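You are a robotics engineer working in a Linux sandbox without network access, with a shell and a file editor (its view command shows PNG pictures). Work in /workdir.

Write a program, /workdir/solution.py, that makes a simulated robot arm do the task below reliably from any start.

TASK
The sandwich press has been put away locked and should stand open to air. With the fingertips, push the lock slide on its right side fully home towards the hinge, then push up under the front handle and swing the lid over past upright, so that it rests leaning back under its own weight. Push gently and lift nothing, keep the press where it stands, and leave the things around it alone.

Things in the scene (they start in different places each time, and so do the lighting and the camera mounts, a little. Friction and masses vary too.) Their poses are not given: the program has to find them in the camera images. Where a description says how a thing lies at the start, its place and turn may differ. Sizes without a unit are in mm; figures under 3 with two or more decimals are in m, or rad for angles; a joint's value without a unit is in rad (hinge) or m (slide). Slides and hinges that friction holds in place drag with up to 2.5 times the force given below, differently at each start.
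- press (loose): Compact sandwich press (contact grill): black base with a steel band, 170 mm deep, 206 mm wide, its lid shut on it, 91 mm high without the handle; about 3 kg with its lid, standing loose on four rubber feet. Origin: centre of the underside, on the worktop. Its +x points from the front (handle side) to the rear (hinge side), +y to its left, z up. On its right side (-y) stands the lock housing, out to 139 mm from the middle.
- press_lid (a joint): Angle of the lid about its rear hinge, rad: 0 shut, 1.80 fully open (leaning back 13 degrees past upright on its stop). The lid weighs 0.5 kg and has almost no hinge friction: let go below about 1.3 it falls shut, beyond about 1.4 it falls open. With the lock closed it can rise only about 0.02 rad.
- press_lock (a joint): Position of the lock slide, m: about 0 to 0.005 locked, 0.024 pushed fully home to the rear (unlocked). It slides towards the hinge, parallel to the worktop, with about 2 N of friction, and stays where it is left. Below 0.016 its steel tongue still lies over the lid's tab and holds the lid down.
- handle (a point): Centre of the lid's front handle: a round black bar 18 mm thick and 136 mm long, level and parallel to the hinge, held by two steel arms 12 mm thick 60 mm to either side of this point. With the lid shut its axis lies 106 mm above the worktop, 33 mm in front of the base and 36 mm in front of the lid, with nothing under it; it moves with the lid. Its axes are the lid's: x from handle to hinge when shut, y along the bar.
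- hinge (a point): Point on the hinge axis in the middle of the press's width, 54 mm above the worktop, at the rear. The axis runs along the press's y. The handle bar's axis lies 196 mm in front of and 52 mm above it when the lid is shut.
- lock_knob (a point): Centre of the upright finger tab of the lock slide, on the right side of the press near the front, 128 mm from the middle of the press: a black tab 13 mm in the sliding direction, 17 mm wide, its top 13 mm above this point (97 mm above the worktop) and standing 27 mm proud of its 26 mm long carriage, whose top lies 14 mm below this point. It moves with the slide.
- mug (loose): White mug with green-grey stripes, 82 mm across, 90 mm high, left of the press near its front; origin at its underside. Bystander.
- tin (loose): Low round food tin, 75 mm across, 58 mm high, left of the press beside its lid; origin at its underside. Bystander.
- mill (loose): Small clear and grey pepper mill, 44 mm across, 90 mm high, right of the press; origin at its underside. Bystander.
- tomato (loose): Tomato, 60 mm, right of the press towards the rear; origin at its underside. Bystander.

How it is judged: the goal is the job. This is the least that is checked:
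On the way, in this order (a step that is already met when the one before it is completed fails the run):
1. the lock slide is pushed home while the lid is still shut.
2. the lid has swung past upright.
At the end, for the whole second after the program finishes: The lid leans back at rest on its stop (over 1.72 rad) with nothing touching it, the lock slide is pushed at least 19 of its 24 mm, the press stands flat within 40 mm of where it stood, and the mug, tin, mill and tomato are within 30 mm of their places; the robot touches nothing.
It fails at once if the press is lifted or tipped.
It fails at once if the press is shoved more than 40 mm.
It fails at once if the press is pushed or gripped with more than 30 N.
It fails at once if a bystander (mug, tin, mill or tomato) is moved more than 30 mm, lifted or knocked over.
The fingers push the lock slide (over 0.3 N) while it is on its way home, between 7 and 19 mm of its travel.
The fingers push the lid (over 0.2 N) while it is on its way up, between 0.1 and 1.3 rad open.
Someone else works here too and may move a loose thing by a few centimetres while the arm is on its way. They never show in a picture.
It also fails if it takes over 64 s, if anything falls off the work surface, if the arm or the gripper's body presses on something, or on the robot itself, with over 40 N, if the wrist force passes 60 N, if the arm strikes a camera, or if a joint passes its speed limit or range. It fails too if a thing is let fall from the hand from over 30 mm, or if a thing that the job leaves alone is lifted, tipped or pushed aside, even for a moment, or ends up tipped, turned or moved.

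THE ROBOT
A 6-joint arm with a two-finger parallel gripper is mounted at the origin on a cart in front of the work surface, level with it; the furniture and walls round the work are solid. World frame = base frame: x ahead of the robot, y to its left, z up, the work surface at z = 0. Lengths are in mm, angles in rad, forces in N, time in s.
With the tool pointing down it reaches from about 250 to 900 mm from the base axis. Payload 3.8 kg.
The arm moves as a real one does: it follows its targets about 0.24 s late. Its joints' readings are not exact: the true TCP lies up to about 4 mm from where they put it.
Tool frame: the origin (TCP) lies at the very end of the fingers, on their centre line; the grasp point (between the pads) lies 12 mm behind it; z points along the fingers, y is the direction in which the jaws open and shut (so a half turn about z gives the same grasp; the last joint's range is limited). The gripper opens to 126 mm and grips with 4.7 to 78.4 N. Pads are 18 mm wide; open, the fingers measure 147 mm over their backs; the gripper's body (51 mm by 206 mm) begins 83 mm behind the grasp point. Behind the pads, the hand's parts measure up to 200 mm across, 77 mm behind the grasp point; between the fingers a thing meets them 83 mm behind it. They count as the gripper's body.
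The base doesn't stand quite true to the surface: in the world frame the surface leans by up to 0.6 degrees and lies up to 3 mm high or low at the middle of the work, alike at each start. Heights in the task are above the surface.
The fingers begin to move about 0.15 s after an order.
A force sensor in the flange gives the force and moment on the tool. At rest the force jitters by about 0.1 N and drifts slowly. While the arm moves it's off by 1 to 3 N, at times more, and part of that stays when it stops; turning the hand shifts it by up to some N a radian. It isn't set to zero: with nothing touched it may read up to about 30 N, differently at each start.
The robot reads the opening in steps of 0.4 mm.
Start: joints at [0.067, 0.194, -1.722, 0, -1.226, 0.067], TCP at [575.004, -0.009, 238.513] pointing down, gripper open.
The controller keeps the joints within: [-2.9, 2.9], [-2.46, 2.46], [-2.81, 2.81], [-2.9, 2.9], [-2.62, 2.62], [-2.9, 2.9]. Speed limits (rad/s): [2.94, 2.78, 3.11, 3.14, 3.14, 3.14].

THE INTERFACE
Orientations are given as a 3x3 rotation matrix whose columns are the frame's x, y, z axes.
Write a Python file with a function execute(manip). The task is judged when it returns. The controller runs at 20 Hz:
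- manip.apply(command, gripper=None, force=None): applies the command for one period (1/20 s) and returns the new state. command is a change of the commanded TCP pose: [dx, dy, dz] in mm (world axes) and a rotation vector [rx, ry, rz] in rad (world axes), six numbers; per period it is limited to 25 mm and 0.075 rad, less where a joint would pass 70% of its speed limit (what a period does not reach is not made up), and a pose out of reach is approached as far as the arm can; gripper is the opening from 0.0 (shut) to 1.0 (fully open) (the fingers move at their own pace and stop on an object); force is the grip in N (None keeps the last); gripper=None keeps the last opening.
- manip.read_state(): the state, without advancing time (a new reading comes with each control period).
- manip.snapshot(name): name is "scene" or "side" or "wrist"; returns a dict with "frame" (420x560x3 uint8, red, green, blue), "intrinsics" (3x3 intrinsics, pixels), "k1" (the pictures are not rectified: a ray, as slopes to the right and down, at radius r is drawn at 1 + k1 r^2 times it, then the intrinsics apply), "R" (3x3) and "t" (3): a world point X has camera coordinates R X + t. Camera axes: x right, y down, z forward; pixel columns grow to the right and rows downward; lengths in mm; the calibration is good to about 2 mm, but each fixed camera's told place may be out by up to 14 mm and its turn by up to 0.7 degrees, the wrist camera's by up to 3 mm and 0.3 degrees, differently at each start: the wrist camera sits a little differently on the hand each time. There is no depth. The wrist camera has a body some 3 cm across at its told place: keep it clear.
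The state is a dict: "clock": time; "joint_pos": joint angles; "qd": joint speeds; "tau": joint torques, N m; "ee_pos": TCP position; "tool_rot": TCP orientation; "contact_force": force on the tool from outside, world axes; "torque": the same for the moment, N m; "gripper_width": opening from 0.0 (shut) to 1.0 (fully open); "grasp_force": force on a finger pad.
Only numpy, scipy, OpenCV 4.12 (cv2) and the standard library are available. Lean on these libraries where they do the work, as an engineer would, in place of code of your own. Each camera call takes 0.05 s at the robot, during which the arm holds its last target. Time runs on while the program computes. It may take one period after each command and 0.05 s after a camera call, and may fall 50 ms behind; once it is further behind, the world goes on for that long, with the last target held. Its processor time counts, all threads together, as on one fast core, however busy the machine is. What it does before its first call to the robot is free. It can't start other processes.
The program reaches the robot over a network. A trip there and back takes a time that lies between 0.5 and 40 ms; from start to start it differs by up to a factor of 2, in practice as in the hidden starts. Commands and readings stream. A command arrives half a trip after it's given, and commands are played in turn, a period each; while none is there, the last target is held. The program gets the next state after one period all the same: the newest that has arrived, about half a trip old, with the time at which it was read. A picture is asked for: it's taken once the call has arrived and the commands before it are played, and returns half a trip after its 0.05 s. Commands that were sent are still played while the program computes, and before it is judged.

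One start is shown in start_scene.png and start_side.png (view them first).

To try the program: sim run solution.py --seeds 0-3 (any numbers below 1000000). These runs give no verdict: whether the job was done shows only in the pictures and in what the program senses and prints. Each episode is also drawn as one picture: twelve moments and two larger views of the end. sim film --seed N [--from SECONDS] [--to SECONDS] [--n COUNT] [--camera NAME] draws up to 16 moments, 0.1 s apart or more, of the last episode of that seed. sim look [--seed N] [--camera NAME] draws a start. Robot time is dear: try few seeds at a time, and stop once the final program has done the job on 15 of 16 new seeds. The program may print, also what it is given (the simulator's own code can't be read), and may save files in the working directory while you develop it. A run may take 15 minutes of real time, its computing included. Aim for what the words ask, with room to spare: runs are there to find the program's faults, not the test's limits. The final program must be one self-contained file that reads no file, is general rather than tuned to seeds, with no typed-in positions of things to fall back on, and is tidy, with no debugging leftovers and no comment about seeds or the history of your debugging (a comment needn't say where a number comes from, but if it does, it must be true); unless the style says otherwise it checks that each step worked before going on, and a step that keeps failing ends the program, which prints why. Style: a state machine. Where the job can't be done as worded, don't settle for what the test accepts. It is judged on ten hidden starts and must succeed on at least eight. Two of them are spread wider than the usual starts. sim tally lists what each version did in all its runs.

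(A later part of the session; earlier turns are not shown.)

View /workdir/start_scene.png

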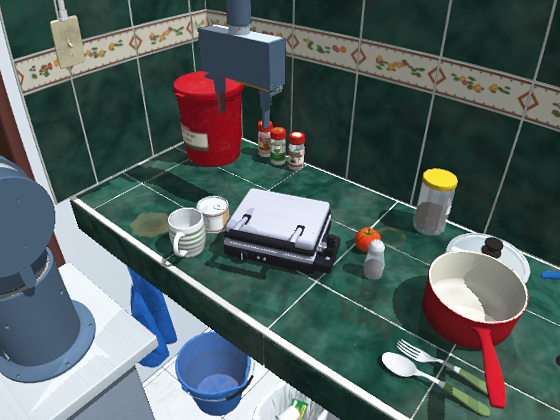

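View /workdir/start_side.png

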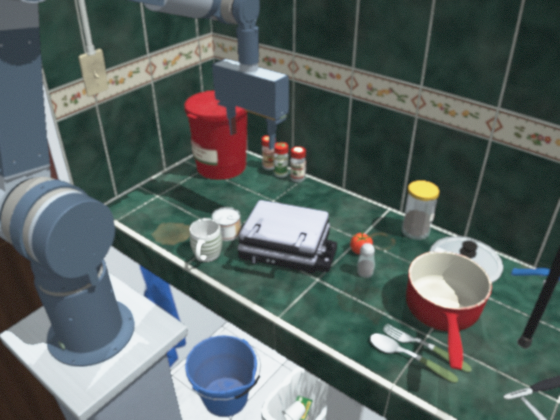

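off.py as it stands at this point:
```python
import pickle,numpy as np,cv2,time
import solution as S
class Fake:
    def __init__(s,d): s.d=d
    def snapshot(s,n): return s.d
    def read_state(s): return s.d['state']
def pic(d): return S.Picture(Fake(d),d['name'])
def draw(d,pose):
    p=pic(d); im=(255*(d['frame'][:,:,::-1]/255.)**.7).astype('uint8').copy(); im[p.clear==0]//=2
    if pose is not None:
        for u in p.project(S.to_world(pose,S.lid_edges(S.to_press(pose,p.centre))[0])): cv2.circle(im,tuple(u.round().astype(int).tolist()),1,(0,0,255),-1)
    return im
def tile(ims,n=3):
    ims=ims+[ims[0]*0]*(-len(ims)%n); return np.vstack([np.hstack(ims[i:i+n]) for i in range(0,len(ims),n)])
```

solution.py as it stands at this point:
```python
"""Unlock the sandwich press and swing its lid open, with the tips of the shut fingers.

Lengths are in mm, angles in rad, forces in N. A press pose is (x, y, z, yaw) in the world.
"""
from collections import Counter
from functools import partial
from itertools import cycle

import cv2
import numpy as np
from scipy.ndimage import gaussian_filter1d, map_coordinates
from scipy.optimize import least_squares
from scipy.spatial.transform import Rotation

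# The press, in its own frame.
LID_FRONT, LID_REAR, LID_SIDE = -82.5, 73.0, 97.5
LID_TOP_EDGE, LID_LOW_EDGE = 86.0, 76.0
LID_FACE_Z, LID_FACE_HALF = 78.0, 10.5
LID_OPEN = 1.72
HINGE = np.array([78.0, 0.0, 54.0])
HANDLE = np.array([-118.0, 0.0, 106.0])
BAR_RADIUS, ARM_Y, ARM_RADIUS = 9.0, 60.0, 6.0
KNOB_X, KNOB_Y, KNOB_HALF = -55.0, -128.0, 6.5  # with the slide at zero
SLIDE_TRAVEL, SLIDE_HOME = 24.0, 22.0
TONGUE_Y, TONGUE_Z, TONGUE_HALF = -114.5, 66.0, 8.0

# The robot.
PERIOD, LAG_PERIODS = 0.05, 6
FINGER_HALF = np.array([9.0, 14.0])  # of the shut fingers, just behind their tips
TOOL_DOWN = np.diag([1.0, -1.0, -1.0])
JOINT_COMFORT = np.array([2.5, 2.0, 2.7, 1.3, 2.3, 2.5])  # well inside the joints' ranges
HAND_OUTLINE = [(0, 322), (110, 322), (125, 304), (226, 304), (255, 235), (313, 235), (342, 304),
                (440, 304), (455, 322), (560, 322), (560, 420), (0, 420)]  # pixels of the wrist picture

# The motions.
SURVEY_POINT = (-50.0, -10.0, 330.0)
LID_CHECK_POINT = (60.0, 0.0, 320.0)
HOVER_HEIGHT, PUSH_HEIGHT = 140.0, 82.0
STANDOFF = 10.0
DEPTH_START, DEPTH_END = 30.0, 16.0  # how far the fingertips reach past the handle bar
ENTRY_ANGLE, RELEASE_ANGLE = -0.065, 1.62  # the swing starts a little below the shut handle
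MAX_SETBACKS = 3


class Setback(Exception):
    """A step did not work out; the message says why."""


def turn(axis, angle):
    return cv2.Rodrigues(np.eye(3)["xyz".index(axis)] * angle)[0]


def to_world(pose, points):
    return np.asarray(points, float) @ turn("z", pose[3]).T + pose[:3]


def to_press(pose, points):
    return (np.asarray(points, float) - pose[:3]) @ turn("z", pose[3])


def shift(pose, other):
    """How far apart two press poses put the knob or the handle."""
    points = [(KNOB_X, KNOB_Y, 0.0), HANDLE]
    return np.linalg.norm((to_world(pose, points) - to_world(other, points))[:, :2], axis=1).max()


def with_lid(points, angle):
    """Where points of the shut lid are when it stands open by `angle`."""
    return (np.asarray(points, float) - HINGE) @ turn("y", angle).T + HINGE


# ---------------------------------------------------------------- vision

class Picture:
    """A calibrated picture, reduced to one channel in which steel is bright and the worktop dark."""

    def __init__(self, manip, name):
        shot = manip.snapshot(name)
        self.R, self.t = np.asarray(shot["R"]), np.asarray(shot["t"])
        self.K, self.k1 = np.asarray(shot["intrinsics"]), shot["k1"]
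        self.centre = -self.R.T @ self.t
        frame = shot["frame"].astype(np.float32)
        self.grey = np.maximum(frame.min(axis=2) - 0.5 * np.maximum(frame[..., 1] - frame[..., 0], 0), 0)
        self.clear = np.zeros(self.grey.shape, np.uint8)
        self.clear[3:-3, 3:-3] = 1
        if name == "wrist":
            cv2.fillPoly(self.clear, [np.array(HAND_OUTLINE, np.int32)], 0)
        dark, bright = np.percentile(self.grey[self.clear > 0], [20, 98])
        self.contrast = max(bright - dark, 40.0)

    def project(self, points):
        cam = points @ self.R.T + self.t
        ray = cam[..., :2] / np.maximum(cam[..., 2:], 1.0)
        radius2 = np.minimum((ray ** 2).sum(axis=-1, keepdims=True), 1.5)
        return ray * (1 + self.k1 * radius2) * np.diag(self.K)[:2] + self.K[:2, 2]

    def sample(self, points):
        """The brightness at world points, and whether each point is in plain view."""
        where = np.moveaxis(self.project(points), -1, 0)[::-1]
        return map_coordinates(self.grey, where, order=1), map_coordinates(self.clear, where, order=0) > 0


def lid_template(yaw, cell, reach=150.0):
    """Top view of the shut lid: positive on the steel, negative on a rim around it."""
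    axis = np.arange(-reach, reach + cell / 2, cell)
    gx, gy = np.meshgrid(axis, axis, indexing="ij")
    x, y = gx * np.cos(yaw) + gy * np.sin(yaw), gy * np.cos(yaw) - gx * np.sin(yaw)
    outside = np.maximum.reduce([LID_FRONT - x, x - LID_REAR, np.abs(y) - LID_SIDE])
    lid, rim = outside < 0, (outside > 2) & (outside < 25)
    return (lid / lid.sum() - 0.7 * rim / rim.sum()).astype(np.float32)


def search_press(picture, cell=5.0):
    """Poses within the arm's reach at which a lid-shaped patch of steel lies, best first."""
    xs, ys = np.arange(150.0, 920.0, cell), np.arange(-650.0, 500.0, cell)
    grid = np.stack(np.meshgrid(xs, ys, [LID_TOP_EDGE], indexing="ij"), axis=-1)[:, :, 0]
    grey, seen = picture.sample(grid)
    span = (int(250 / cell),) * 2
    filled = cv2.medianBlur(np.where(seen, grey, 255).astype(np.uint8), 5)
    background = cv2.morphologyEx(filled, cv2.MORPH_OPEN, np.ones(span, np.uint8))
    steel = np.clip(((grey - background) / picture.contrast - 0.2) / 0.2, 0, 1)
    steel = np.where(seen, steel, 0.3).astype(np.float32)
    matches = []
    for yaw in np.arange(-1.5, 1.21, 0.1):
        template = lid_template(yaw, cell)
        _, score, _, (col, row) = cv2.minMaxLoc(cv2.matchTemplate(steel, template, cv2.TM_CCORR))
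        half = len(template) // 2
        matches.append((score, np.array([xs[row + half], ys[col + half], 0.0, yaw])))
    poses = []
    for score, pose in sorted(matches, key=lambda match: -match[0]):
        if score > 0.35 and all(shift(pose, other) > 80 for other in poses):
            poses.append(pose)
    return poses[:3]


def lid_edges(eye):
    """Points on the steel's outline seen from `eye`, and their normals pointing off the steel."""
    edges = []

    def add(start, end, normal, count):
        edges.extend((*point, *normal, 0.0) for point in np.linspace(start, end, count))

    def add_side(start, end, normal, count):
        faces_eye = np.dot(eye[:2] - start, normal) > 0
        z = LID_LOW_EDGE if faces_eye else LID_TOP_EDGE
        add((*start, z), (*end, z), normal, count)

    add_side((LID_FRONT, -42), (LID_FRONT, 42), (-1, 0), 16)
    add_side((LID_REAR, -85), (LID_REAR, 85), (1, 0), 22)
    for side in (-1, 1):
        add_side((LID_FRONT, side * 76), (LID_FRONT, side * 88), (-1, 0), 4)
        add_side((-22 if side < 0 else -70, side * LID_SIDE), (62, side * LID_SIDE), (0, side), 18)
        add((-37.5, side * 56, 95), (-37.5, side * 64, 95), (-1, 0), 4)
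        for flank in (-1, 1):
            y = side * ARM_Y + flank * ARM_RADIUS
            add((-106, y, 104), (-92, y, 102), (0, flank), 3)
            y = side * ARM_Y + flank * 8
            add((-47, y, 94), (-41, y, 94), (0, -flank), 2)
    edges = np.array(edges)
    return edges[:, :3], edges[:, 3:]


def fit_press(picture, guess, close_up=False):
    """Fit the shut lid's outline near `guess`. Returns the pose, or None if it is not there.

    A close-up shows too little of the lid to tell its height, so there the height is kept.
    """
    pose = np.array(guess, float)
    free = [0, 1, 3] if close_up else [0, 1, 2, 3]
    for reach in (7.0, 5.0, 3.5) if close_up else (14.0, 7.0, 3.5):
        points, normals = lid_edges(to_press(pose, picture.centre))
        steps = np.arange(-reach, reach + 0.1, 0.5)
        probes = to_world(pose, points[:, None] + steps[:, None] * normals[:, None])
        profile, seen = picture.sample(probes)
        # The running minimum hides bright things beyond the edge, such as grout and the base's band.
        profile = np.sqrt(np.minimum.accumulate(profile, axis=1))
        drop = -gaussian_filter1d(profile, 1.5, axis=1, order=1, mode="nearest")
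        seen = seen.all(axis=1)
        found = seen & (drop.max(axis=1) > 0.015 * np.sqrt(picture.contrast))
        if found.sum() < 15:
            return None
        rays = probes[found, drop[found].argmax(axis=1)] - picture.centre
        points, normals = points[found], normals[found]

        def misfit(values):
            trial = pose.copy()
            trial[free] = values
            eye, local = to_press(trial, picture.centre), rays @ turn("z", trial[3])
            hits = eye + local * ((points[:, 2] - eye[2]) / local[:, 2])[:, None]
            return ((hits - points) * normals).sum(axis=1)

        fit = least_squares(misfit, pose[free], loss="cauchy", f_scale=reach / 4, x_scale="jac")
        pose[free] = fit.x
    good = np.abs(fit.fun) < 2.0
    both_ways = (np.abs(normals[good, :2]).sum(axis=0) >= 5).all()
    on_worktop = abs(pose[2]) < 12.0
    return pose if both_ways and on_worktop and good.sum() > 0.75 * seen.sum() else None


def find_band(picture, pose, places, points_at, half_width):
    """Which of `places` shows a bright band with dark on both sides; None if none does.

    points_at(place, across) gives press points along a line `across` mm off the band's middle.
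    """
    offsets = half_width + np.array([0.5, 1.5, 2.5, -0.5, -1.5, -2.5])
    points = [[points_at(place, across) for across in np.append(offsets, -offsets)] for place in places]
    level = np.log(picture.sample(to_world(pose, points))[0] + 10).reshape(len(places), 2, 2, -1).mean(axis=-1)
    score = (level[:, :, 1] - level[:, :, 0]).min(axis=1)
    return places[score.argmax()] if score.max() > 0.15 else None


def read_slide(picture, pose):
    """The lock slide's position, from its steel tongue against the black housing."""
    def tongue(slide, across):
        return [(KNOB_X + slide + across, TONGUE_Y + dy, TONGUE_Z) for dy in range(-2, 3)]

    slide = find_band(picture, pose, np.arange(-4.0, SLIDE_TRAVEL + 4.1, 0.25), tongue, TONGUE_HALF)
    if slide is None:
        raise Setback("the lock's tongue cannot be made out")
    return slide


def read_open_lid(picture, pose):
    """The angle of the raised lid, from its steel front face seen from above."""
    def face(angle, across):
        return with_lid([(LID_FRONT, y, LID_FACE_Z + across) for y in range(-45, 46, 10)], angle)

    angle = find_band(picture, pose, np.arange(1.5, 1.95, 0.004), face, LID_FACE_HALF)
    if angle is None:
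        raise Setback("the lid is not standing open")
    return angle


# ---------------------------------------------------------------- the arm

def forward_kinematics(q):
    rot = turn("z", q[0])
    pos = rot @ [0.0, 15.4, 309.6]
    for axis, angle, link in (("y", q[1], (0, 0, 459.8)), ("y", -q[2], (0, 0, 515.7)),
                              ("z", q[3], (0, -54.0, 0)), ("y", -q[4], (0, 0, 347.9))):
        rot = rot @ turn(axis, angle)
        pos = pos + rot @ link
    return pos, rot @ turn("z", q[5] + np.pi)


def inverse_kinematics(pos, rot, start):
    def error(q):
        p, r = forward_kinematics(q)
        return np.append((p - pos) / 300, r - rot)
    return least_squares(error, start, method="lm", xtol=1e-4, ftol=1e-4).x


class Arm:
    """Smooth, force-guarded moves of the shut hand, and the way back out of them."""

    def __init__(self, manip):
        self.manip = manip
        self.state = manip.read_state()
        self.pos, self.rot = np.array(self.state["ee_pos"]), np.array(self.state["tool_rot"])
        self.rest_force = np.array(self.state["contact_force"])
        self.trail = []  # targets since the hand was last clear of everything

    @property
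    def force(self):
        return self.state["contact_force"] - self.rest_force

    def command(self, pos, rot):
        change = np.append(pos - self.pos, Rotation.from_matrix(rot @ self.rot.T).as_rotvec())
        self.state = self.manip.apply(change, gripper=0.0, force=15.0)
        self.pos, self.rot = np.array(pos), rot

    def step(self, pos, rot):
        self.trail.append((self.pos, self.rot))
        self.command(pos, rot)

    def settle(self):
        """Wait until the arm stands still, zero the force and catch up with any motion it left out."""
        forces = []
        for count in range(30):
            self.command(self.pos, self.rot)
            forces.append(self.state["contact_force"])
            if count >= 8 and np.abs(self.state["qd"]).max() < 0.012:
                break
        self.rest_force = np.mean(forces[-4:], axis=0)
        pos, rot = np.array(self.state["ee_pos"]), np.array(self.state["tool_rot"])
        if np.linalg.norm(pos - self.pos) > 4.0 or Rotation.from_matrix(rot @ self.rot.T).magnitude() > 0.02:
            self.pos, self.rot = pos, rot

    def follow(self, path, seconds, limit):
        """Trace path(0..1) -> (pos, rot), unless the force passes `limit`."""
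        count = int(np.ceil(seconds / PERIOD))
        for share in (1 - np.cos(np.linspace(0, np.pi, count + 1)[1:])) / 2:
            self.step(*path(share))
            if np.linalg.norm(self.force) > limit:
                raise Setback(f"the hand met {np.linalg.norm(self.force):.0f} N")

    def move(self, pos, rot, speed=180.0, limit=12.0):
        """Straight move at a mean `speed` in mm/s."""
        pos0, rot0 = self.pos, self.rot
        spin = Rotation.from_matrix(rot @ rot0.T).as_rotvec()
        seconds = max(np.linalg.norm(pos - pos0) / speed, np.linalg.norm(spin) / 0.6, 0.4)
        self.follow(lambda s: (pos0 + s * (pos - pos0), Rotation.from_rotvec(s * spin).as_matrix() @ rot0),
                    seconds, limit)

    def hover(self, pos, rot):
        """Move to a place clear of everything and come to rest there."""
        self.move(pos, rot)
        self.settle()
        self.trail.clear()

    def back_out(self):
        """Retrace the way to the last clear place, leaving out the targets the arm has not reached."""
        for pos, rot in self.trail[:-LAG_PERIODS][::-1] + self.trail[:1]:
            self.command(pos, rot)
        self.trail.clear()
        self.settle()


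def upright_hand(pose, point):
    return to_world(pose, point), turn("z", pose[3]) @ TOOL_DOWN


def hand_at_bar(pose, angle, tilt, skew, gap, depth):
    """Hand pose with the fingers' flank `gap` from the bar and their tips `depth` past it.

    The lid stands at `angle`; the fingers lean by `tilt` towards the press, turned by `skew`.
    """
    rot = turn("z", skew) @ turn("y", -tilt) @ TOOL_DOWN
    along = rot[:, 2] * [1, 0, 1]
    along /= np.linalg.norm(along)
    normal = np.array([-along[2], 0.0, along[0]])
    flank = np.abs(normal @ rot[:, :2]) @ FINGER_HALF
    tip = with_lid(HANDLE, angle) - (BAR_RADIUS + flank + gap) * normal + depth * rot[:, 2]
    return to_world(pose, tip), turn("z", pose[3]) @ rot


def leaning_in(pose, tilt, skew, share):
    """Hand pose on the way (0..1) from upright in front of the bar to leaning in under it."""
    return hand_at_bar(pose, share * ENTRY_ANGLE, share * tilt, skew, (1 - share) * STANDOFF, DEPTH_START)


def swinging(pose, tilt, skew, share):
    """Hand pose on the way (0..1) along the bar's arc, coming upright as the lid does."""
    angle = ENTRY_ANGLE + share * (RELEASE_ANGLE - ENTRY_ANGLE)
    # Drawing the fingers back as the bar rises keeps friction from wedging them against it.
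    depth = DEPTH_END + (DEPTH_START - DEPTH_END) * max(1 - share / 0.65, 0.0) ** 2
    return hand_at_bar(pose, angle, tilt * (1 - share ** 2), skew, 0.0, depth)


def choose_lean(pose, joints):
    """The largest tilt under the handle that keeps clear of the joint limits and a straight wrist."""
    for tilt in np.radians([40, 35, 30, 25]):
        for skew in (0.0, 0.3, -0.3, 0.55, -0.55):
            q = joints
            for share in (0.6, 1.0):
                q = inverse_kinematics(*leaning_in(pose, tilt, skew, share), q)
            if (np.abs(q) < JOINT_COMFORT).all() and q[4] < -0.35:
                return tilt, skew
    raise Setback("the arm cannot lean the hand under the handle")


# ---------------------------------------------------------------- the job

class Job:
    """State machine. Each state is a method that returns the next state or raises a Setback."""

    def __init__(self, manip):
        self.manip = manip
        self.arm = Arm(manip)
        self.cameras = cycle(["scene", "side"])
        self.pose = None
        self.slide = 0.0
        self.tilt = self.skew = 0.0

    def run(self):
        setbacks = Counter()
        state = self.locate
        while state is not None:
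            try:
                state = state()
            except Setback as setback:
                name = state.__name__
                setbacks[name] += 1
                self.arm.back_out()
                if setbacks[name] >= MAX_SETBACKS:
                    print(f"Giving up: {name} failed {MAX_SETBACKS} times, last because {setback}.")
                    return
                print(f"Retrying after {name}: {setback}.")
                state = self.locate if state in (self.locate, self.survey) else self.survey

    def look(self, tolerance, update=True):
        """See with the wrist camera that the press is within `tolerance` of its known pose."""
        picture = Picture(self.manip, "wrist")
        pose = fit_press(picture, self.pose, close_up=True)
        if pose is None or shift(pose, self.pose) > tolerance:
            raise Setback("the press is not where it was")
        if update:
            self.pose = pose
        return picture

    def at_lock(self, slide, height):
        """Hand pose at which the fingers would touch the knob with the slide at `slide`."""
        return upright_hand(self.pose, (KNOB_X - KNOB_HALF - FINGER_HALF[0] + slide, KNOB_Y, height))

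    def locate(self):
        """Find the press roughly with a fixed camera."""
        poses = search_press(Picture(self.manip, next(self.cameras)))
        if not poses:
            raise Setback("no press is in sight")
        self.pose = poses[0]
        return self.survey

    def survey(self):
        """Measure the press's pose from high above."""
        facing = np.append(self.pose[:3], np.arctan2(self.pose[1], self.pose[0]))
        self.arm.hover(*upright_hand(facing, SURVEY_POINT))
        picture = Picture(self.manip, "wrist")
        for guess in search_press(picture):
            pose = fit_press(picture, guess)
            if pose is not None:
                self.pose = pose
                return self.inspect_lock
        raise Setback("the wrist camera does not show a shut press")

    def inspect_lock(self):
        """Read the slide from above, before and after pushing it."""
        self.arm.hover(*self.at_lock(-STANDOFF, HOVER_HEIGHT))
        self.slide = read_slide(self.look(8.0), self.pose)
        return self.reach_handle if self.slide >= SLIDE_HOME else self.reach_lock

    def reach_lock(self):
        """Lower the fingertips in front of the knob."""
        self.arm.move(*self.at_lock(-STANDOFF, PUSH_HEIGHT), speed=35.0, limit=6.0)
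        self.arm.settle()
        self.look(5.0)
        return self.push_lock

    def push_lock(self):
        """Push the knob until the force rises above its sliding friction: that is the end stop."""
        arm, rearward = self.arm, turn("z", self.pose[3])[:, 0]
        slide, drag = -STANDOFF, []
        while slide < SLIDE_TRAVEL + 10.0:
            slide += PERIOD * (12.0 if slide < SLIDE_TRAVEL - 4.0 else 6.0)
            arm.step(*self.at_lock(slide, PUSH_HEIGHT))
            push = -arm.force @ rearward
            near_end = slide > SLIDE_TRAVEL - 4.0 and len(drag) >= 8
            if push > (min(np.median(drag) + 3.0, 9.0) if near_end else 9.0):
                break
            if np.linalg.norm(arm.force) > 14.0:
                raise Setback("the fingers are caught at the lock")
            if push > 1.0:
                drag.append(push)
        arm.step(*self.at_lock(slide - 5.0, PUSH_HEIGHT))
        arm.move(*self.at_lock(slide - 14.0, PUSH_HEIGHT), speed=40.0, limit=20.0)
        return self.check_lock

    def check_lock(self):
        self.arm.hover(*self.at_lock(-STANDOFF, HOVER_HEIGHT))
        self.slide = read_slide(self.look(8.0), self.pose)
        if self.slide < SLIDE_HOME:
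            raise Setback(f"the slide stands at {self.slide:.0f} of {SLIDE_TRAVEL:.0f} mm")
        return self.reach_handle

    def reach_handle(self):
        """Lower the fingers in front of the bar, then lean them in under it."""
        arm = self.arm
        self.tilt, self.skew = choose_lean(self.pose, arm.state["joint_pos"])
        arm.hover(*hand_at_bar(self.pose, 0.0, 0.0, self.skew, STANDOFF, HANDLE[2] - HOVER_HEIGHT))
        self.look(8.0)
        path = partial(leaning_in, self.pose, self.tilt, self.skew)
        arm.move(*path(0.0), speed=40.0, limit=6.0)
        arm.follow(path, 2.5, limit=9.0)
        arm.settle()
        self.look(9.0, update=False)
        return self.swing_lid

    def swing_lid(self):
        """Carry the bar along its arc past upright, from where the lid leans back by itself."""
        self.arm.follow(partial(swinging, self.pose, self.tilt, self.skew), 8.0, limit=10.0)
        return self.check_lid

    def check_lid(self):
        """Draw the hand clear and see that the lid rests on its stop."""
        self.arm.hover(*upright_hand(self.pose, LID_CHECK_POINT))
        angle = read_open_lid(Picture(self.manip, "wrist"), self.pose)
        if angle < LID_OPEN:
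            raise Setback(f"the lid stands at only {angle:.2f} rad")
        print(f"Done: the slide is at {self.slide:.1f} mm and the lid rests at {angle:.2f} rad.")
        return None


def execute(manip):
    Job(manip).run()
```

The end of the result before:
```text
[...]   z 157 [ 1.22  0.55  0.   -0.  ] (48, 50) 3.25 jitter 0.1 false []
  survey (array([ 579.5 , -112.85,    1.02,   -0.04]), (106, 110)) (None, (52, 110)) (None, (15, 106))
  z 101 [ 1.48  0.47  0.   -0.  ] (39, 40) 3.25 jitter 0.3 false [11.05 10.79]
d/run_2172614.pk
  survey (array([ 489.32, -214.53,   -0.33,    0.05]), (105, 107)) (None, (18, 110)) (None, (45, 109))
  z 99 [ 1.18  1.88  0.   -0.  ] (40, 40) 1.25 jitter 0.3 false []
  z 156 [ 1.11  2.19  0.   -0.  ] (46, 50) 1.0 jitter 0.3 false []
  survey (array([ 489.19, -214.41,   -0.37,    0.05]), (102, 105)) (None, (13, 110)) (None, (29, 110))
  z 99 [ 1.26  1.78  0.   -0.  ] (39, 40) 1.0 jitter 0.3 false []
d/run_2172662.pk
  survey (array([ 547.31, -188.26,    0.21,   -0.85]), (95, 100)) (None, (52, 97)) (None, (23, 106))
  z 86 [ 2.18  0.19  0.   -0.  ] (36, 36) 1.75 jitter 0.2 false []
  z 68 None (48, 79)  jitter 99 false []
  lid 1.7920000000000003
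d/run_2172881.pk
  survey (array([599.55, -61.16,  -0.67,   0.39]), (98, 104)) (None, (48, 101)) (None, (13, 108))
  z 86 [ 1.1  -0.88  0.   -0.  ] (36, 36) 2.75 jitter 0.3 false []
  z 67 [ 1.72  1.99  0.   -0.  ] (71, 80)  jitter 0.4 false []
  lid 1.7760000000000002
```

```bash
cd /workdir; cat > t.py <<'E'
src=open('solution.py').read().replace("    on_worktop =","    Q.append((int(good.sum()),int(seen.sum()),pose.copy(),np.c_[points,fit.fun][~good]))\n    on_worktop =")
import solution as S; S.Q=[]; exec(src,S.__dict__)
from off import *
np.set_printoptions(suppress=True,linewidth=150,precision=2)
for f in (2171252,2172662,2172881,2172529):
  log,pics=pickle.load(open(f'd/run_{f}.pk','rb'))
  w=[d for d in pics if d['name']=='wrist']
  pose=[s['pose'] for s in log if s.get('mark')=='survey'][0]; pose=S.fit_press(pic(w[0]),pose)
  d=[d for d in w if d['state']['tool_rot'][2,2]>-.9][0]
  for c in (True,False):
    S.fit_press(pic(d),pose,c);q=S.Q[-1];print(f,c,q[:2],q[2]-pose)
    if f==2172662:print(q[3].T.round(0))
E
python3 t.py
```

```text
2171252 True (63, 68) [ 0.58  1.18  0.   -0.  ]
2171252 False (63, 67) [-0.73  0.67  1.7  -0.  ]
2172662 True (49, 78) [ 3.61 -1.63  0.    0.  ]
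[[ -22.  -17.  -12.   -7.    8.   13.  -38.  -38.  -38.  -47.  -41. -106.  -47.  -41.  -38.  -38.  -38.  -38.]
 [ -98.  -98.  -98.  -98.  -98.  -98.  -59.  -61.  -64.  -68.  -68.  -54.  -52.  -52.   56.   59.   61.   64.]
 [  86.   86.   86.   86.   86.   86.   95.   95.   95.   94.   94.  104.   94.   94.   95.   95.   95.   95.]
 [   3.    3.    3.    3.    3.    3.   -2.   -3.   -3.   -4.   -3.   -3.    3.    3.   -2.   -2.   -2.   -2.]]
2172662 False (69, 77) [ 0.62 -1.04  4.    0.  ]
[[-106.  -99.  -92.  -92.  -92.]
 [ -66.  -66.  -66.  -54.   54.]
 [ 104.  103.  102.  102.  102.]
 [   2.    2.    2.   -2.   -2.]]
2172881 True (71, 80) [ 1.71  2.11  0.   -0.  ]
2172881 False (73, 79) [1.05 1.93 1.04 0.  ]
2172529 True (69, 77) [ 3.38 -0.39  0.    0.  ]
2172529 False (72, 77) [ 2.35 -0.08  1.55 -0.  ]
```

```bash
cd /workdir; python3 - <<'E'
s=open('solution.py').read()
a=s.index("    def look(");b=s.index("    def at_lock")
s=s[:a]+'''    def look(self, keep_height=True):
        """A wrist picture and the press's pose in it, which must be close to the known one."""
        picture = Picture(self.manip, "wrist")
        pose = fit_press(picture, self.pose, keep_height)
        if pose is None or shift(pose, self.pose) > MOVED:
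            raise Setback("the press is not where it was")
        return picture, pose

    def measure_slide(self):
        self.arm.hover(*self.at_lock(-STANDOFF, HOVER_HEIGHT))
        picture, self.pose = self.look()
        self.slide = read_slide(picture, self.pose)

'''+s[b:]
s=s.replace('''        self.arm.hover(*self.at_lock(-STANDOFF, HOVER_HEIGHT))
        self.slide = read_slide(self.look(8.0), self.pose)
''','''        self.measure_slide()
''')
s=s.replace("Read the slide from above, before and after pushing it.","See from above whether the slide still needs pushing.")
s=s.replace("    def check_lock(self):\n",'    def check_lock(self):\n        """See that the slide is home."""\n')
s=s.replace("        self.look(5.0)\n","        _, self.pose = self.look()\n").replace("        self.look(8.0)\n","        _, self.pose = self.look()\n").replace("self.look(9.0, update=False)","self.look(keep_height=False)")
s=s.replace("close_up","keep_height").replace("A close-up shows too little of the lid to tell its height, so there the height is kept.","`keep_height` is for close-ups that show too little of the lid to tell its height.")
s=s.replace("MAX_SETBACKS = 3","MOVED = 8.0  # a larger change of the press's place calls for a new survey\nMAX_SETBACKS = 3")
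s=s.replace('''        change = np.append(pos - self.pos, Rotation.from_matrix(rot @ self.rot.T).as_rotvec())
        self.state = self.manip.apply(change, gripper=0.0, force=15.0)
        self.pos, self.rot = np.array(pos), rot
''','''        """One period towards the target, within the controller's step limits."""
        travel, spin = pos - self.pos, Rotation.from_matrix(rot @ self.rot.T).as_rotvec()
        share = 1 / max(1.0, np.linalg.norm(travel) / 20.0, np.linalg.norm(spin) / 0.06)
        self.state = self.manip.apply(share * np.append(travel, spin), gripper=0.0, force=15.0)
        self.pos, self.rot = self.pos + share * travel, Rotation.from_rotvec(share * spin).as_matrix() @ self.rot
''')
open('solution.py','w').write(s)
E
cat solution.py hook.py > dev.py; sim run dev.py --seeds 1,9,14,21,33,16
```

```text
seed 1: ran (27.62 s, 0.06 s of it while the program computed)
  peaks (forces smoothed over 0.04 s; joint_speed as a share of its limit): {'wrist_N': 9.6, 'joint_speed': 0.34}
  printed:
      0.0 locate        [ 590.  -120.     0.    -0.1] slide 0.0 lean 0.00 0.0 Fmax 0.0
      0.0 survey        [ 579.66 -112.95    1.25   -0.04] slide 0.0 lean 0.00 0.0 Fmax 2.5
      1.4 inspect_lock  [ 580.72 -112.47    1.25   -0.05] slide 3.25 lean 0.00 0.0 Fmax 2.4
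      3.2 reach_lock    [ 581.07 -112.55    1.25   -0.05] slide 3.25 lean 0.00 0.0 Fmax 1.2
      5.4 push_lock     [ 581.07 -112.55    1.25   -0.05] slide 3.25 lean 0.00 0.0 Fmax 9.9
      9.5 check_lock    [ 580.86 -112.5     1.25   -0.05] slide 23.75 lean 0.00 0.0 Fmax 1.8
     10.4 reach_handle  [ 578.54 -114.39    1.25   -0.04] slide 23.75 lean 0.70 0.55 Fmax 4.3
     16.6 swing_lid     [ 578.54 -114.39    1.25   -0.04] slide 23.75 lean 0.70 0.55 Fmax 3.8
    Done: the slide is at 23.8 mm and the lid rests at 1.79 rad.
     24.6 check_lid     [ 578.54 -114.39    1.25   -0.04] slide 23.75 lean 0.70 0.55 Fmax 4.4
    d/run_2175392.pk
seed 9: ran (27.47 s)
  peaks (forces smoothed over 0.04 s; joint_speed as a share of its limit): {'wrist_N': 11.56, 'joint_speed': 0.39}
  printed:
      0.0 locate        [ 490.  -205.     0.     0.1] slide 0.0 lean 0.00 0.0 Fmax 0.0
      0.0 survey        [ 489.32 -214.53   -0.33    0.05] slide 0.0 lean 0.00 0.0 Fmax 2.7
      2.0 inspect_lock  [ 490.38 -212.28   -0.33    0.05] slide 1.25 lean 0.00 0.0 Fmax 3.8
      4.0 reach_lock    [ 490.32 -212.82   -0.33    0.05] slide 1.25 lean 0.00 0.0 Fmax 2.1
      6.2 push_lock     [ 490.32 -212.82   -0.33    0.05] slide 1.25 lean 0.00 0.0 Fmax 12.1
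     10.0 check_lock    [ 490.41 -212.44   -0.33    0.04] slide 24.25 lean 0.00 0.0 Fmax 2.2
     10.9 reach_handle  [ 490.23 -213.32   -0.33    0.04] slide 24.25 lean 0.70 0.0 Fmax 3.1
     16.9 swing_lid     [ 490.23 -213.32   -0.33    0.04] slide 24.25 lean 0.70 0.0 Fmax 6.7
    Done: the slide is at 24.2 mm and the lid rests at 1.78 rad.
     25.0 check_lid     [ 490.23 -213.32   -0.33    0.04] slide 24.25 lean 0.70 0.0 Fmax 3.8
    d/run_2175392.pk
seed 14: ran (27.63 s, 0.07 s of it while the program computed)
  peaks (forces smoothed over 0.04 s; joint_speed as a share of its limit): {'wrist_N': 14.62, 'joint_speed': 0.33}
  printed:
      0.0 locate        [ 575.  -120.     0.    -0.1] slide 0.0 lean 0.00 0.0 Fmax 0.0
      0.0 survey        [ 565.4  -133.9     0.9    -0.05] slide 0.0 lean 0.00 0.0 Fmax 3.0
      1.4 inspect_lock  [ 566.5  -133.7     0.9    -0.05] slide 2.5 lean 0.00 0.0 Fmax 2.0
      3.2 reach_lock    [ 566.31 -133.84    0.9    -0.04] slide 2.5 lean 0.00 0.0 Fmax 1.9
      5.5 push_lock     [ 566.31 -133.84    0.9    -0.04] slide 2.5 lean 0.00 0.0 Fmax 15.6
      9.7 check_lock    [ 566.35 -133.76    0.9    -0.05] slide 24.75 lean 0.00 0.0 Fmax 2.8
     10.6 reach_handle  [ 565.28 -135.23    0.9    -0.05] slide 24.75 lean 0.70 0.55 Fmax 2.5
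     16.7 swing_lid     [ 565.28 -135.23    0.9    -0.05] slide 24.75 lean 0.70 0.55 Fmax 3.8
    Done: the slide is at 24.8 mm and the lid rests at 1.78 rad.
     24.7 check_lid     [ 565.28 -135.23    0.9    -0.05] slide 24.75 lean 0.70 0.55 Fmax 2.8
    d/run_2175358.pk
seed 21: ran (27.42 s, 0.05 s of it while the program computed)
  peaks (forces smoothed over 0.04 s; joint_speed as a share of its limit): {'wrist_N': 9.29, 'joint_speed': 0.33}
  printed:
      0.0 locate        [ 565.  -185.     0.    -0.8] slide 0.0 lean 0.00 0.0 Fmax 0.0
      0.0 survey        [ 547.31 -188.26    0.21   -0.85] slide 0.0 lean 0.00 0.0 Fmax 2.2
      1.7 inspect_lock  [ 549.28 -188.43    0.21   -0.85] slide 2.25 lean 0.00 0.0 Fmax 2.5
      3.5 reach_lock    [ 549.53 -188.14    0.21   -0.85] slide 2.25 lean 0.00 0.0 Fmax 1.7
      5.7 push_lock     [ 549.53 -188.14    0.21   -0.85] slide 2.25 lean 0.00 0.0 Fmax 9.6
      9.6 check_lock    [ 549.15 -188.47    0.21   -0.85] slide 24.0 lean 0.00 0.0 Fmax 3.1
     10.5 reach_handle  [ 548.7  -189.63    0.21   -0.84] slide 24.0 lean 0.70 -0.3 Fmax 2.7
     16.7 swing_lid     [ 548.7  -189.63    0.21   -0.84] slide 24.0 lean 0.70 -0.3 Fmax 4.6
    Done: the slide is at 24.0 mm and the lid rests at 1.78 rad.
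     24.7 check_lid     [ 548.7  -189.63    0.21   -0.84] slide 24.0 lean 0.70 -0.3 Fmax 3.2
    d/run_2175402.pk
seed 33: ran (27.64 s, 0.07 s of it while the program computed)
  peaks (forces smoothed over 0.04 s; joint_speed as a share of its limit): {'wrist_N': 10.94, 'joint_speed': 0.44}
  printed:
      0.0 locate        [ 495.  -210.     0.    -0.7] slide 0.0 lean 0.00 0.0 Fmax 0.0
      0.0 survey        [ 499.14 -190.75   -0.39   -0.67] slide 0.0 lean 0.00 0.0 Fmax 2.2
      1.9 inspect_lock  [ 500.25 -192.34   -0.39   -0.68] slide 1.75 lean 0.00 0.0 Fmax 2.5
      3.6 reach_lock    [ 500.48 -192.39   -0.39   -0.67] slide 1.75 lean 0.00 0.0 Fmax 1.4
      5.9 push_lock     [ 500.48 -192.39   -0.39   -0.67] slide 1.75 lean 0.00 0.0 Fmax 10.5
      9.5 check_lock    [ 500.38 -192.43   -0.39   -0.68] slide 24.25 lean 0.00 0.0 Fmax 2.5
     10.4 reach_handle  [ 498.51 -194.36   -0.39   -0.67] slide 24.25 lean 0.70 -0.55 Fmax 2.5
     16.7 swing_lid     [ 498.51 -194.36   -0.39   -0.67] slide 24.25 lean 0.70 -0.55 Fmax 3.1
    Done: the slide is at 24.2 mm and the lid rests at 1.78 rad.
     24.7 check_lid     [ 498.51 -194.36   -0.39   -0.67] slide 24.25 lean 0.70 -0.55 Fmax 3.4
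    d/run_2175694.pk
seed 16: ran (28.49 s, 0.12 s of it while the program computed)
  peaks (forces smoothed over 0.04 s; joint_speed as a share of its limit): {'wrist_N': 8.02, 'joint_speed': 0.35}
  printed:
      0.0 locate        [ 550.  -245.     0.    -0.5] slide 0.0 lean 0.00 0.0 Fmax 0.0
      0.0 survey        [ 547.82 -241.25    0.35   -0.51] slide 0.0 lean 0.00 0.0 Fmax 2.6
      2.0 inspect_lock  [ 550.19 -240.74    0.35   -0.51] slide 4.75 lean 0.00 0.0 Fmax 2.7
      3.8 reach_lock    [ 550.48 -240.81    0.35   -0.51] slide 4.75 lean 0.00 0.0 Fmax 1.6
      6.0 push_lock     [ 550.48 -240.81    0.35   -0.51] slide 4.75 lean 0.00 0.0 Fmax 8.8
     10.2 check_lock    [ 550.2  -240.7     0.35   -0.51] slide 24.25 lean 0.00 0.0 Fmax 1.9
     11.2 reach_handle  [ 548.07 -242.57    0.35   -0.51] slide 24.25 lean 0.61 0.55 Fmax 3.1
     17.5 swing_lid     [ 548.07 -242.57    0.35   -0.51] slide 24.25 lean 0.61 0.55 Fmax 3.6
    Done: the slide is at 24.2 mm and the lid rests at 1.78 rad.
     25.5 check_lid     [ 548.07 -242.57    0.35   -0.51] slide 24.25 lean 0.61 0.55 Fmax 3.0
    d/run_2175743.pk
seed 1 drawn, picture: /workdir/pics/film_15_1.png
seed 9 drawn, picture: /workdir/pics/film_15_9.png
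seed 14 drawn, picture: /workdir/pics/film_15_14.png
seed 16 drawn, picture: /workdir/pics/film_15_16.png
seed 21 drawn, picture: /workdir/pics/film_15_21.png
seed 33 drawn, picture: /workdir/pics/film_15_33.png
6 run
```

```bash
cd /workdir; python3 -c "
from off import *
np.set_printoptions(suppress=True,linewidth=150,precision=1)
ims=[]
for f in (2175358,2175392,2175402,2175694,2175743):
  log,pics=pickle.load(open(f'd/run_{f}.pk','rb'))
  a,b=pics[0]['frame'][60:330,150:450,::-1],pics[-1]['frame'][60:330,150:450,::-1]
  ims.append(np.vstack([a,b,np.clip(cv2.absdiff(a,b)*3.,0,255).astype('uint8')]))
  if f==2175358:
    k=[i for i,s in enumerate(log) if s.get('mark')=='reach_lock'][0];f0=log[k]['contact_force'];pose=log[k]['pose']
    for s in log[k+20:k+86]: print(round(s['clock'],2),S.to_press(pose,s['ee_pos']),((s['contact_force']-f0)@S.turn('z',pose[3])),s['cmd'][:1])
cv2.imwrite('m.png',np.hstack(ims))
"
```

View /workdir/m.png

```text
6.51 [ -70.1 -127.9   83. ] [-0.5 -0.3  0.1] [0.6]
6.56 [ -69.5 -127.9   83. ] [-0.6 -0.2 -0.1] [0.6]
6.61 [ -69.  -127.9   83. ] [-0.7 -0.   0.4] [0.6]
6.66 [ -68.4 -127.9   83.1] [-0.5  0.1  0.7] [0.6]
6.71 [ -67.8 -127.8   83.1] [-0.6  0.8  0.2] [0.6]
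6.76 [ -67.3 -127.8   83.1] [-1.6  0.4  0.5] [0.6]
6.81 [ -67.2 -127.7   83. ] [-5.  -1.7  3.2] [0.6]
6.86 [ -66.9 -127.7   83. ] [-5.9 -2.1  4. ] [0.6]
6.91 [ -66.4 -127.8   83. ] [-5.8 -1.5  3.8] [0.6]
6.96 [ -65.8 -127.8   83. ] [-5.9 -1.4  4. ] [0.6]
7.01 [ -65.2 -127.8   83. ] [-6.2 -1.4  4.1] [0.6]
7.06 [ -64.6 -127.8   83. ] [-6.3 -1.7  3.9] [0.6]
7.11 [ -64.  -127.8   83. ] [-6.2 -1.5  3.8] [0.6]
7.16 [ -63.4 -127.8   83. ] [-5.6 -1.9  4.1] [0.6]
7.21 [ -62.8 -127.8   83. ] [-5.6 -2.1  4.3] [0.6]
7.26 [ -62.2 -127.8   83. ] [-5.7 -1.9  4.1] [0.6]
7.31 [ -61.6 -127.8   83. ] [-5.6 -1.6  4.2] [0.6]
7.36 [ -61.  -127.8   83. ] [-5.4 -1.8  4.2] [0.6]
7.41 [ -60.4 -127.8   83. ] [-5.5 -1.9  4.4] [0.6]
7.46 [ -59.8 -127.8   83. ] [-5.8 -1.6  4.2] [0.6]
7.51 [ -59.2 -127.8   83. ] [-5.7 -1.6  4. ] [0.6]
7.56 [ -58.6 -127.8   83. ] [-5.9 -1.6  3.9] [0.6]
7.61 [ -58.  -127.8   83. ] [-6.  -1.4  3.9] [0.6]
7.66 [ -57.4 -127.8   83. ] [-6.  -1.6  3.3] [0.6]
7.71 [ -56.8 -127.8   83. ] [-5.3 -2.2  3.4] [0.6]
7.76 [ -56.2 -127.8   83. ] [-5.5 -1.7  3.9] [0.6]
7.81 [ -55.6 -127.8   83. ] [-5.8 -1.7  3.8] [0.6]
7.86 [ -55.  -127.8   83. ] [-6.  -2.   3.9] [0.6]
7.91 [ -54.4 -127.8   83. ] [-6.  -2.   4.5] [0.6]
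7.96 [ -53.8 -127.8   83. ] [-5.2 -1.6  4.1] [0.6]
8.01 [ -53.2 -127.8   83. ] [-5.4 -1.1  4.8] [0.6]
8.06 [ -52.6 -127.8   83. ] [-5.3 -1.9  4.3] [0.3]
8.11 [ -52.  -127.8   83. ] [-5.3 -1.6  4.3] [0.3]
8.16 [ -51.4 -127.8   83. ] [-5.1 -1.2  4.5] [0.3]
8.21 [ -50.9 -127.9   83. ] [-5.2 -1.5  4.3] [0.3]
8.26 [ -50.5 -127.9   83. ] [-5.6 -1.6  4.3] [0.3]
8.31 [ -50.1 -127.9   83. ] [-5.6 -1.8  4.7] [0.3]
8.36 [ -49.8 -127.9   83. ] [-5.7 -1.4  4.8] [0.3]
8.41 [ -49.4 -127.9   83. ] [-6.1 -1.9  4.9] [0.3]
8.46 [ -49.1 -127.9   83. ] [-6.2 -1.8  4.7] [0.3]
8.51 [ -48.8 -127.9   83. ] [-5.7 -1.7  4.7] [0.3]
8.56 [ -48.5 -127.9   83. ] [-5.7 -1.8  4.5] [0.3]
8.61 [ -48.2 -127.9   83. ] [-5.8 -1.5  4.5] [0.3]
8.66 [ -47.9 -127.9   83. ] [-5.7 -1.9  4.7] [0.3]
8.71 [ -47.6 -127.9   83.1] [-5.6 -1.6  4.9] [0.3]
8.76 [ -47.3 -127.9   83. ] [-5.9 -1.8  5.2] [0.3]
8.81 [ -47.  -127.9   83.1] [-5.9 -1.8  4.8] [0.3]
8.86 [ -46.7 -127.9   83. ] [-6.1 -1.8  4.7] [0.3]
8.91 [ -46.4 -127.9   83. ] [-6.  -1.9  4.2] [0.3]
8.96 [ -46.1 -127.9   83.1] [-5.9 -1.7  4.3] [0.3]
9.01 [ -45.8 -127.9   83.1] [-5.7 -1.8  4.3] [0.3]
9.06 [ -45.5 -127.9   83.1] [-6.  -1.5  4.4] [0.3]
9.11 [ -45.4 -127.8   83. ] [-7.5 -2.8  5.5] [0.3]
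9.16 [ -45.3 -127.8   83. ] [-8.6 -3.4  7. ] [0.3]
9.21 [ -45.3 -127.8   83. ] [-9.8 -3.5  8.2] [0.3]
9.26 [ -45.2 -127.8   83. ] [-10.8  -3.8   8.7] [-5.]
9.31 [ -45.2 -127.8   83. ] [-11.7  -3.7  10. ] [-0.3]
9.36 [ -45.2 -127.8   83. ] [-11.5  -4.    9.6] [-1.]
9.41 [ -45.2 -127.8   83. ] [-11.4  -3.6   9.5] [-1.5]
9.46 [ -45.2 -127.8   83. ] [-11.4  -3.8   9.5] [-1.7]
9.51 [ -45.5 -127.6   82.8] [-5.  -2.1  5.4] [-1.7]
9.56 [ -46.6 -127.2   82. ] [-0.4  0.1  0.1] [-1.5]
9.61 [ -48.3 -126.5   81.3] [-1.   0.2  0.3] [-1.]
9.66 [ -49.9 -125.9   80.9] [ 0.2 -0.1  0.4] [-0.3]
9.71 [ -51.6 -125.3   80.9] [-0.6 -0.   0.4] [-0.9]
9.76 [ -53.1 -124.7   81.3] [-1.1  0.3  0.4] [-2.5]
```

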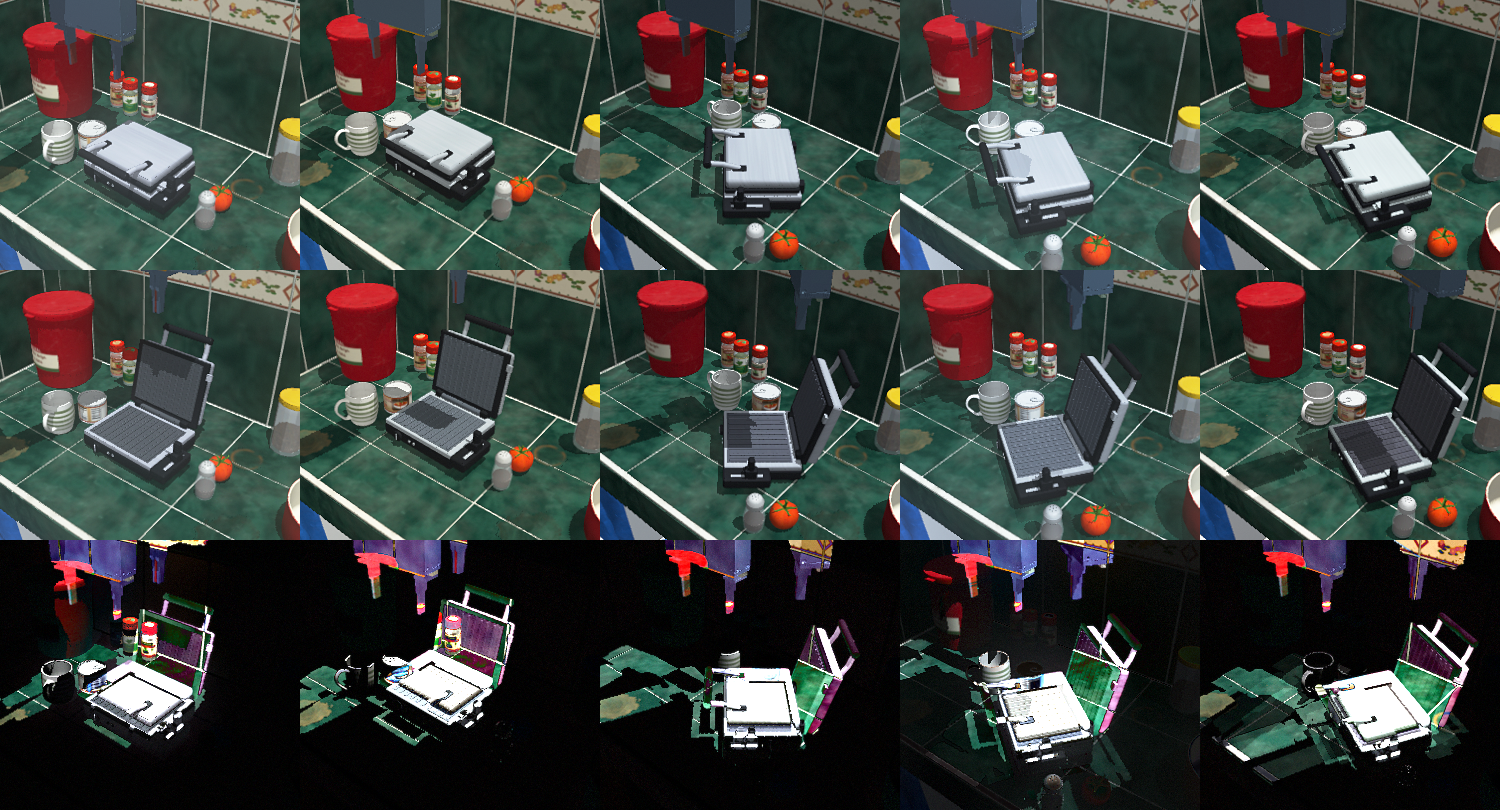

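```bash
cd /workdir; python3 - <<'E'
s=open('solution.py').read()
s=s.replace("HOVER_HEIGHT, PUSH_HEIGHT = 140.0, 82.0","HOVER_HEIGHT, OVER_BAR, OVER_KNOB, PUSH_HEIGHT = 140.0, 130.0, 110.0, 82.0")
s=s.replace('''        self.arm.move(*self.at_lock(-STANDOFF, PUSH_HEIGHT), speed=35.0, limit=6.0)
        self.arm.settle()
        _, self.pose = self.look()
''','''        for height, speed in ((OVER_KNOB, 40.0), (PUSH_HEIGHT, 15.0)):
            self.arm.move(*self.at_lock(-STANDOFF, height), speed=speed, limit=6.0)
            self.arm.settle()
            _, self.pose = self.look()
''')
s=s.replace("HANDLE[2] - HOVER_HEIGHT","HANDLE[2] - OVER_BAR").replace("arm.move(*path(0.0), speed=40.0, limit=6.0)","arm.move(*path(0.0), speed=20.0, limit=6.0)")
a=s.index("        while slide < SLIDE_TRAVEL + 10");b=s.index("        arm.step(*self.at_lock(slide - 5.0")
s=s[:a]+'''        while slide < SLIDE_TRAVEL + 10.0:
            near_end = slide > SLIDE_TRAVEL - 4.0
            slide += PERIOD * (5.0 if near_end else 12.0)
            arm.step(*self.at_lock(slide, PUSH_HEIGHT))
            push = -arm.force @ rearward
            if push > MAX_LOCK_PUSH or (near_end and len(drag) >= 8 and push > np.median(drag) + 2.0):
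                break
            if np.linalg.norm(arm.force) > 15.0:
                raise Setback("the fingers are caught at the lock")
            if push > 1.2:
                drag.append(push)
'''+s[b:]
s=s.replace("MOVED = 8.0","MAX_LOCK_PUSH = 9.5\nMOVED = 8.0")
open('solution.py','w').write(s)
E
cat > inj1.py <<'E'

def _after(n,d):
    f=getattr(Job,n);done=[]
    def g(self):
        r=f(self)
        if not done: done.append(1); self.pose=np.append(to_world(self.pose,d),self.pose[3]); print('   injected',d,'after',n)
        return r
    g.__name__=n;setattr(Job,n,g)
E
cat solution.py hook.py inj1.py > devA.py; cat >> devA.py <<'E'
_after('survey',(25,-20,0)); _after('inspect_lock',(20,15,0)); _after('check_lock',(25,10,0))
E
cat solution.py hook.py > devB.py; cat >> devB.py <<'E'
# blind descent onto the knob, then an aborted swing
_rl=Job.reach_lock;_n=[0,0]
def reach_lock(self):
    if not _n[0]:
        _n[0]=1; self.arm.move(*self.at_lock(15,OVER_KNOB),speed=40.);self.arm.settle();self.arm.move(*self.at_lock(15,PUSH_HEIGHT),speed=15.,limit=6.)
    return _rl(self)
Job.reach_lock=reach_lock
_sw=swinging
def swinging(p,t,s,share):
    if share>.3 and not _n[1]: _n[1]=1; raise Setback('injected')
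    return _sw(p,t,s,share)
E
sim run devA.py --seeds 3; sim run devB.py --seeds 4
```

```text
seed 3: ran (46.43 s, 0.13 s of it while the program computed)
  peaks (forces smoothed over 0.04 s; joint_speed as a share of its limit): {'wrist_N': 8.33, 'joint_speed': 0.41}
  printed:
      0.0 locate        [ 535.  -130.     0.    -0.2] slide 0.0 lean 0.00 0.0 Fmax 0.0
      0.0 survey        [ 538.91 -128.3     1.96   -0.24] slide 0.0 lean 0.00 0.0 Fmax 2.5
       injected (25, -20, 0) after survey
      1.6 inspect_lock  [ 558.33 -153.75    1.96   -0.24] slide 0.0 lean 0.00 0.0 Fmax 2.5
    Retrying after inspect_lock: the press is not where it was.
      3.9 survey        [ 539.   -128.12    2.41   -0.25] slide 0.0 lean 0.00 0.0 Fmax 2.3
      5.6 inspect_lock  [ 540.73 -128.43    2.41   -0.25] slide 0.25 lean 0.00 0.0 Fmax 2.4
       injected (20, 15, 0) after inspect_lock
      7.4 reach_lock    [ 563.82 -118.84    2.41   -0.25] slide 0.25 lean 0.00 0.0 Fmax 1.5
    Retrying after reach_lock: the press is not where it was.
     10.1 survey        [ 538.74 -128.35    2.28   -0.24] slide 0.25 lean 0.00 0.0 Fmax 2.6
     12.0 inspect_lock  [ 540.7  -128.44    2.28   -0.25] slide 0.25 lean 0.00 0.0 Fmax 2.4
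     13.9 reach_lock    [ 541.25 -128.63    2.28   -0.25] slide 0.25 lean 0.00 0.0 Fmax 1.2
     17.6 push_lock     [ 541.25 -128.63    2.28   -0.25] slide 0.25 lean 0.00 0.0 Fmax 8.9
     21.6 check_lock    [ 540.73 -128.45    2.28   -0.25] slide 24.0 lean 0.00 0.0 Fmax 2.0
       injected (25, 10, 0) after check_lock
     22.5 reach_handle  [ 567.42 -124.92    2.28   -0.25] slide 24.0 lean 0.61 0.55 Fmax 2.7
    Retrying after reach_handle: the press is not where it was.
     24.6 survey        [ 538.8  -128.29    2.31   -0.24] slide 24.0 lean 0.61 0.55 Fmax 2.3
     26.4 inspect_lock  [ 540.66 -128.41    2.31   -0.25] slide 24.0 lean 0.61 0.55 Fmax 2.6
     28.2 reach_handle  [ 539.12 -129.01    2.31   -0.24] slide 24.0 lean 0.70 0.55 Fmax 1.9
     35.5 swing_lid     [ 539.12 -129.01    2.31   -0.24] slide 24.0 lean 0.70 0.55 Fmax 4.1
    Done: the slide is at 24.0 mm and the lid rests at 1.79 rad.
     43.5 check_lid     [ 539.12 -129.01    2.31   -0.24] slide 24.0 lean 0.70 0.55 Fmax 2.7
    d/run_2177085.pk
seed 3 drawn, picture: /workdir/pics/film_16_3.png
1 run
seed 4: ran (61.35 s, 0.07 s of it while the program computed)
  peaks (forces smoothed over 0.04 s; joint_speed as a share of its limit): {'wrist_N': 48.87, 'joint_speed': 0.43}
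  printed:
      0.0 locate        [ 525.  -130.     0.    -0.4] slide 0.0 lean 0.00 0.0 Fmax 0.0
      0.0 survey        [ 526.52 -131.23   -2.06   -0.45] slide 0.0 lean 0.00 0.0 Fmax 2.7
      1.6 inspect_lock  [ 528.24 -131.16   -2.06   -0.46] slide 3.75 lean 0.00 0.0 Fmax 2.2
    Retrying after reach_lock: the hand met 25 N.
      8.2 survey        [ 526.51 -131.24   -2.22   -0.45] slide 3.75 lean 0.00 0.0 Fmax 2.9
     10.1 inspect_lock  [ 528.23 -131.1    -2.22   -0.46] slide 4.5 lean 0.00 0.0 Fmax 2.6
     11.9 reach_lock    [ 528.41 -131.23   -2.22   -0.46] slide 4.5 lean 0.00 0.0 Fmax 1.2
     15.6 push_lock     [ 528.41 -131.23   -2.22   -0.46] slide 4.5 lean 0.00 0.0 Fmax 10.9
     19.6 check_lock    [ 528.26 -131.09   -2.22   -0.46] slide 24.25 lean 0.00 0.0 Fmax 2.2
     20.6 reach_handle  [ 529.24 -131.88   -2.22   -0.45] slide 24.25 lean 0.70 -0.55 Fmax 3.7
     27.9 swing_lid     [ 529.24 -131.88   -2.22   -0.45] slide 24.25 lean 0.70 -0.55 Fmax 3.9
    Retrying after swing_lid: injected.
     39.3 survey        [ 527.16 -132.32   -2.38   -0.45] slide 24.25 lean 0.70 -0.55 Fmax 3.9
     41.2 inspect_lock  [ 528.85 -132.11   -2.38   -0.45] slide 24.25 lean 0.70 -0.55 Fmax 2.8
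     42.9 reach_handle  [ 530.07 -132.73   -2.38   -0.44] slide 24.25 lean 0.70 -0.55 Fmax 3.5
     50.4 swing_lid     [ 530.07 -132.73   -2.38   -0.44] slide 24.25 lean 0.70 -0.55 Fmax 3.5
    Done: the slide is at 24.2 mm and the lid rests at 1.78 rad.
     58.4 check_lid     [ 530.07 -132.73   -2.38   -0.44] slide 24.25 lean 0.70 -0.55 Fmax 3.9
    d/run_2177879.pk
seed 4 drawn, picture: /workdir/pics/film_17_4.png
1 run
```

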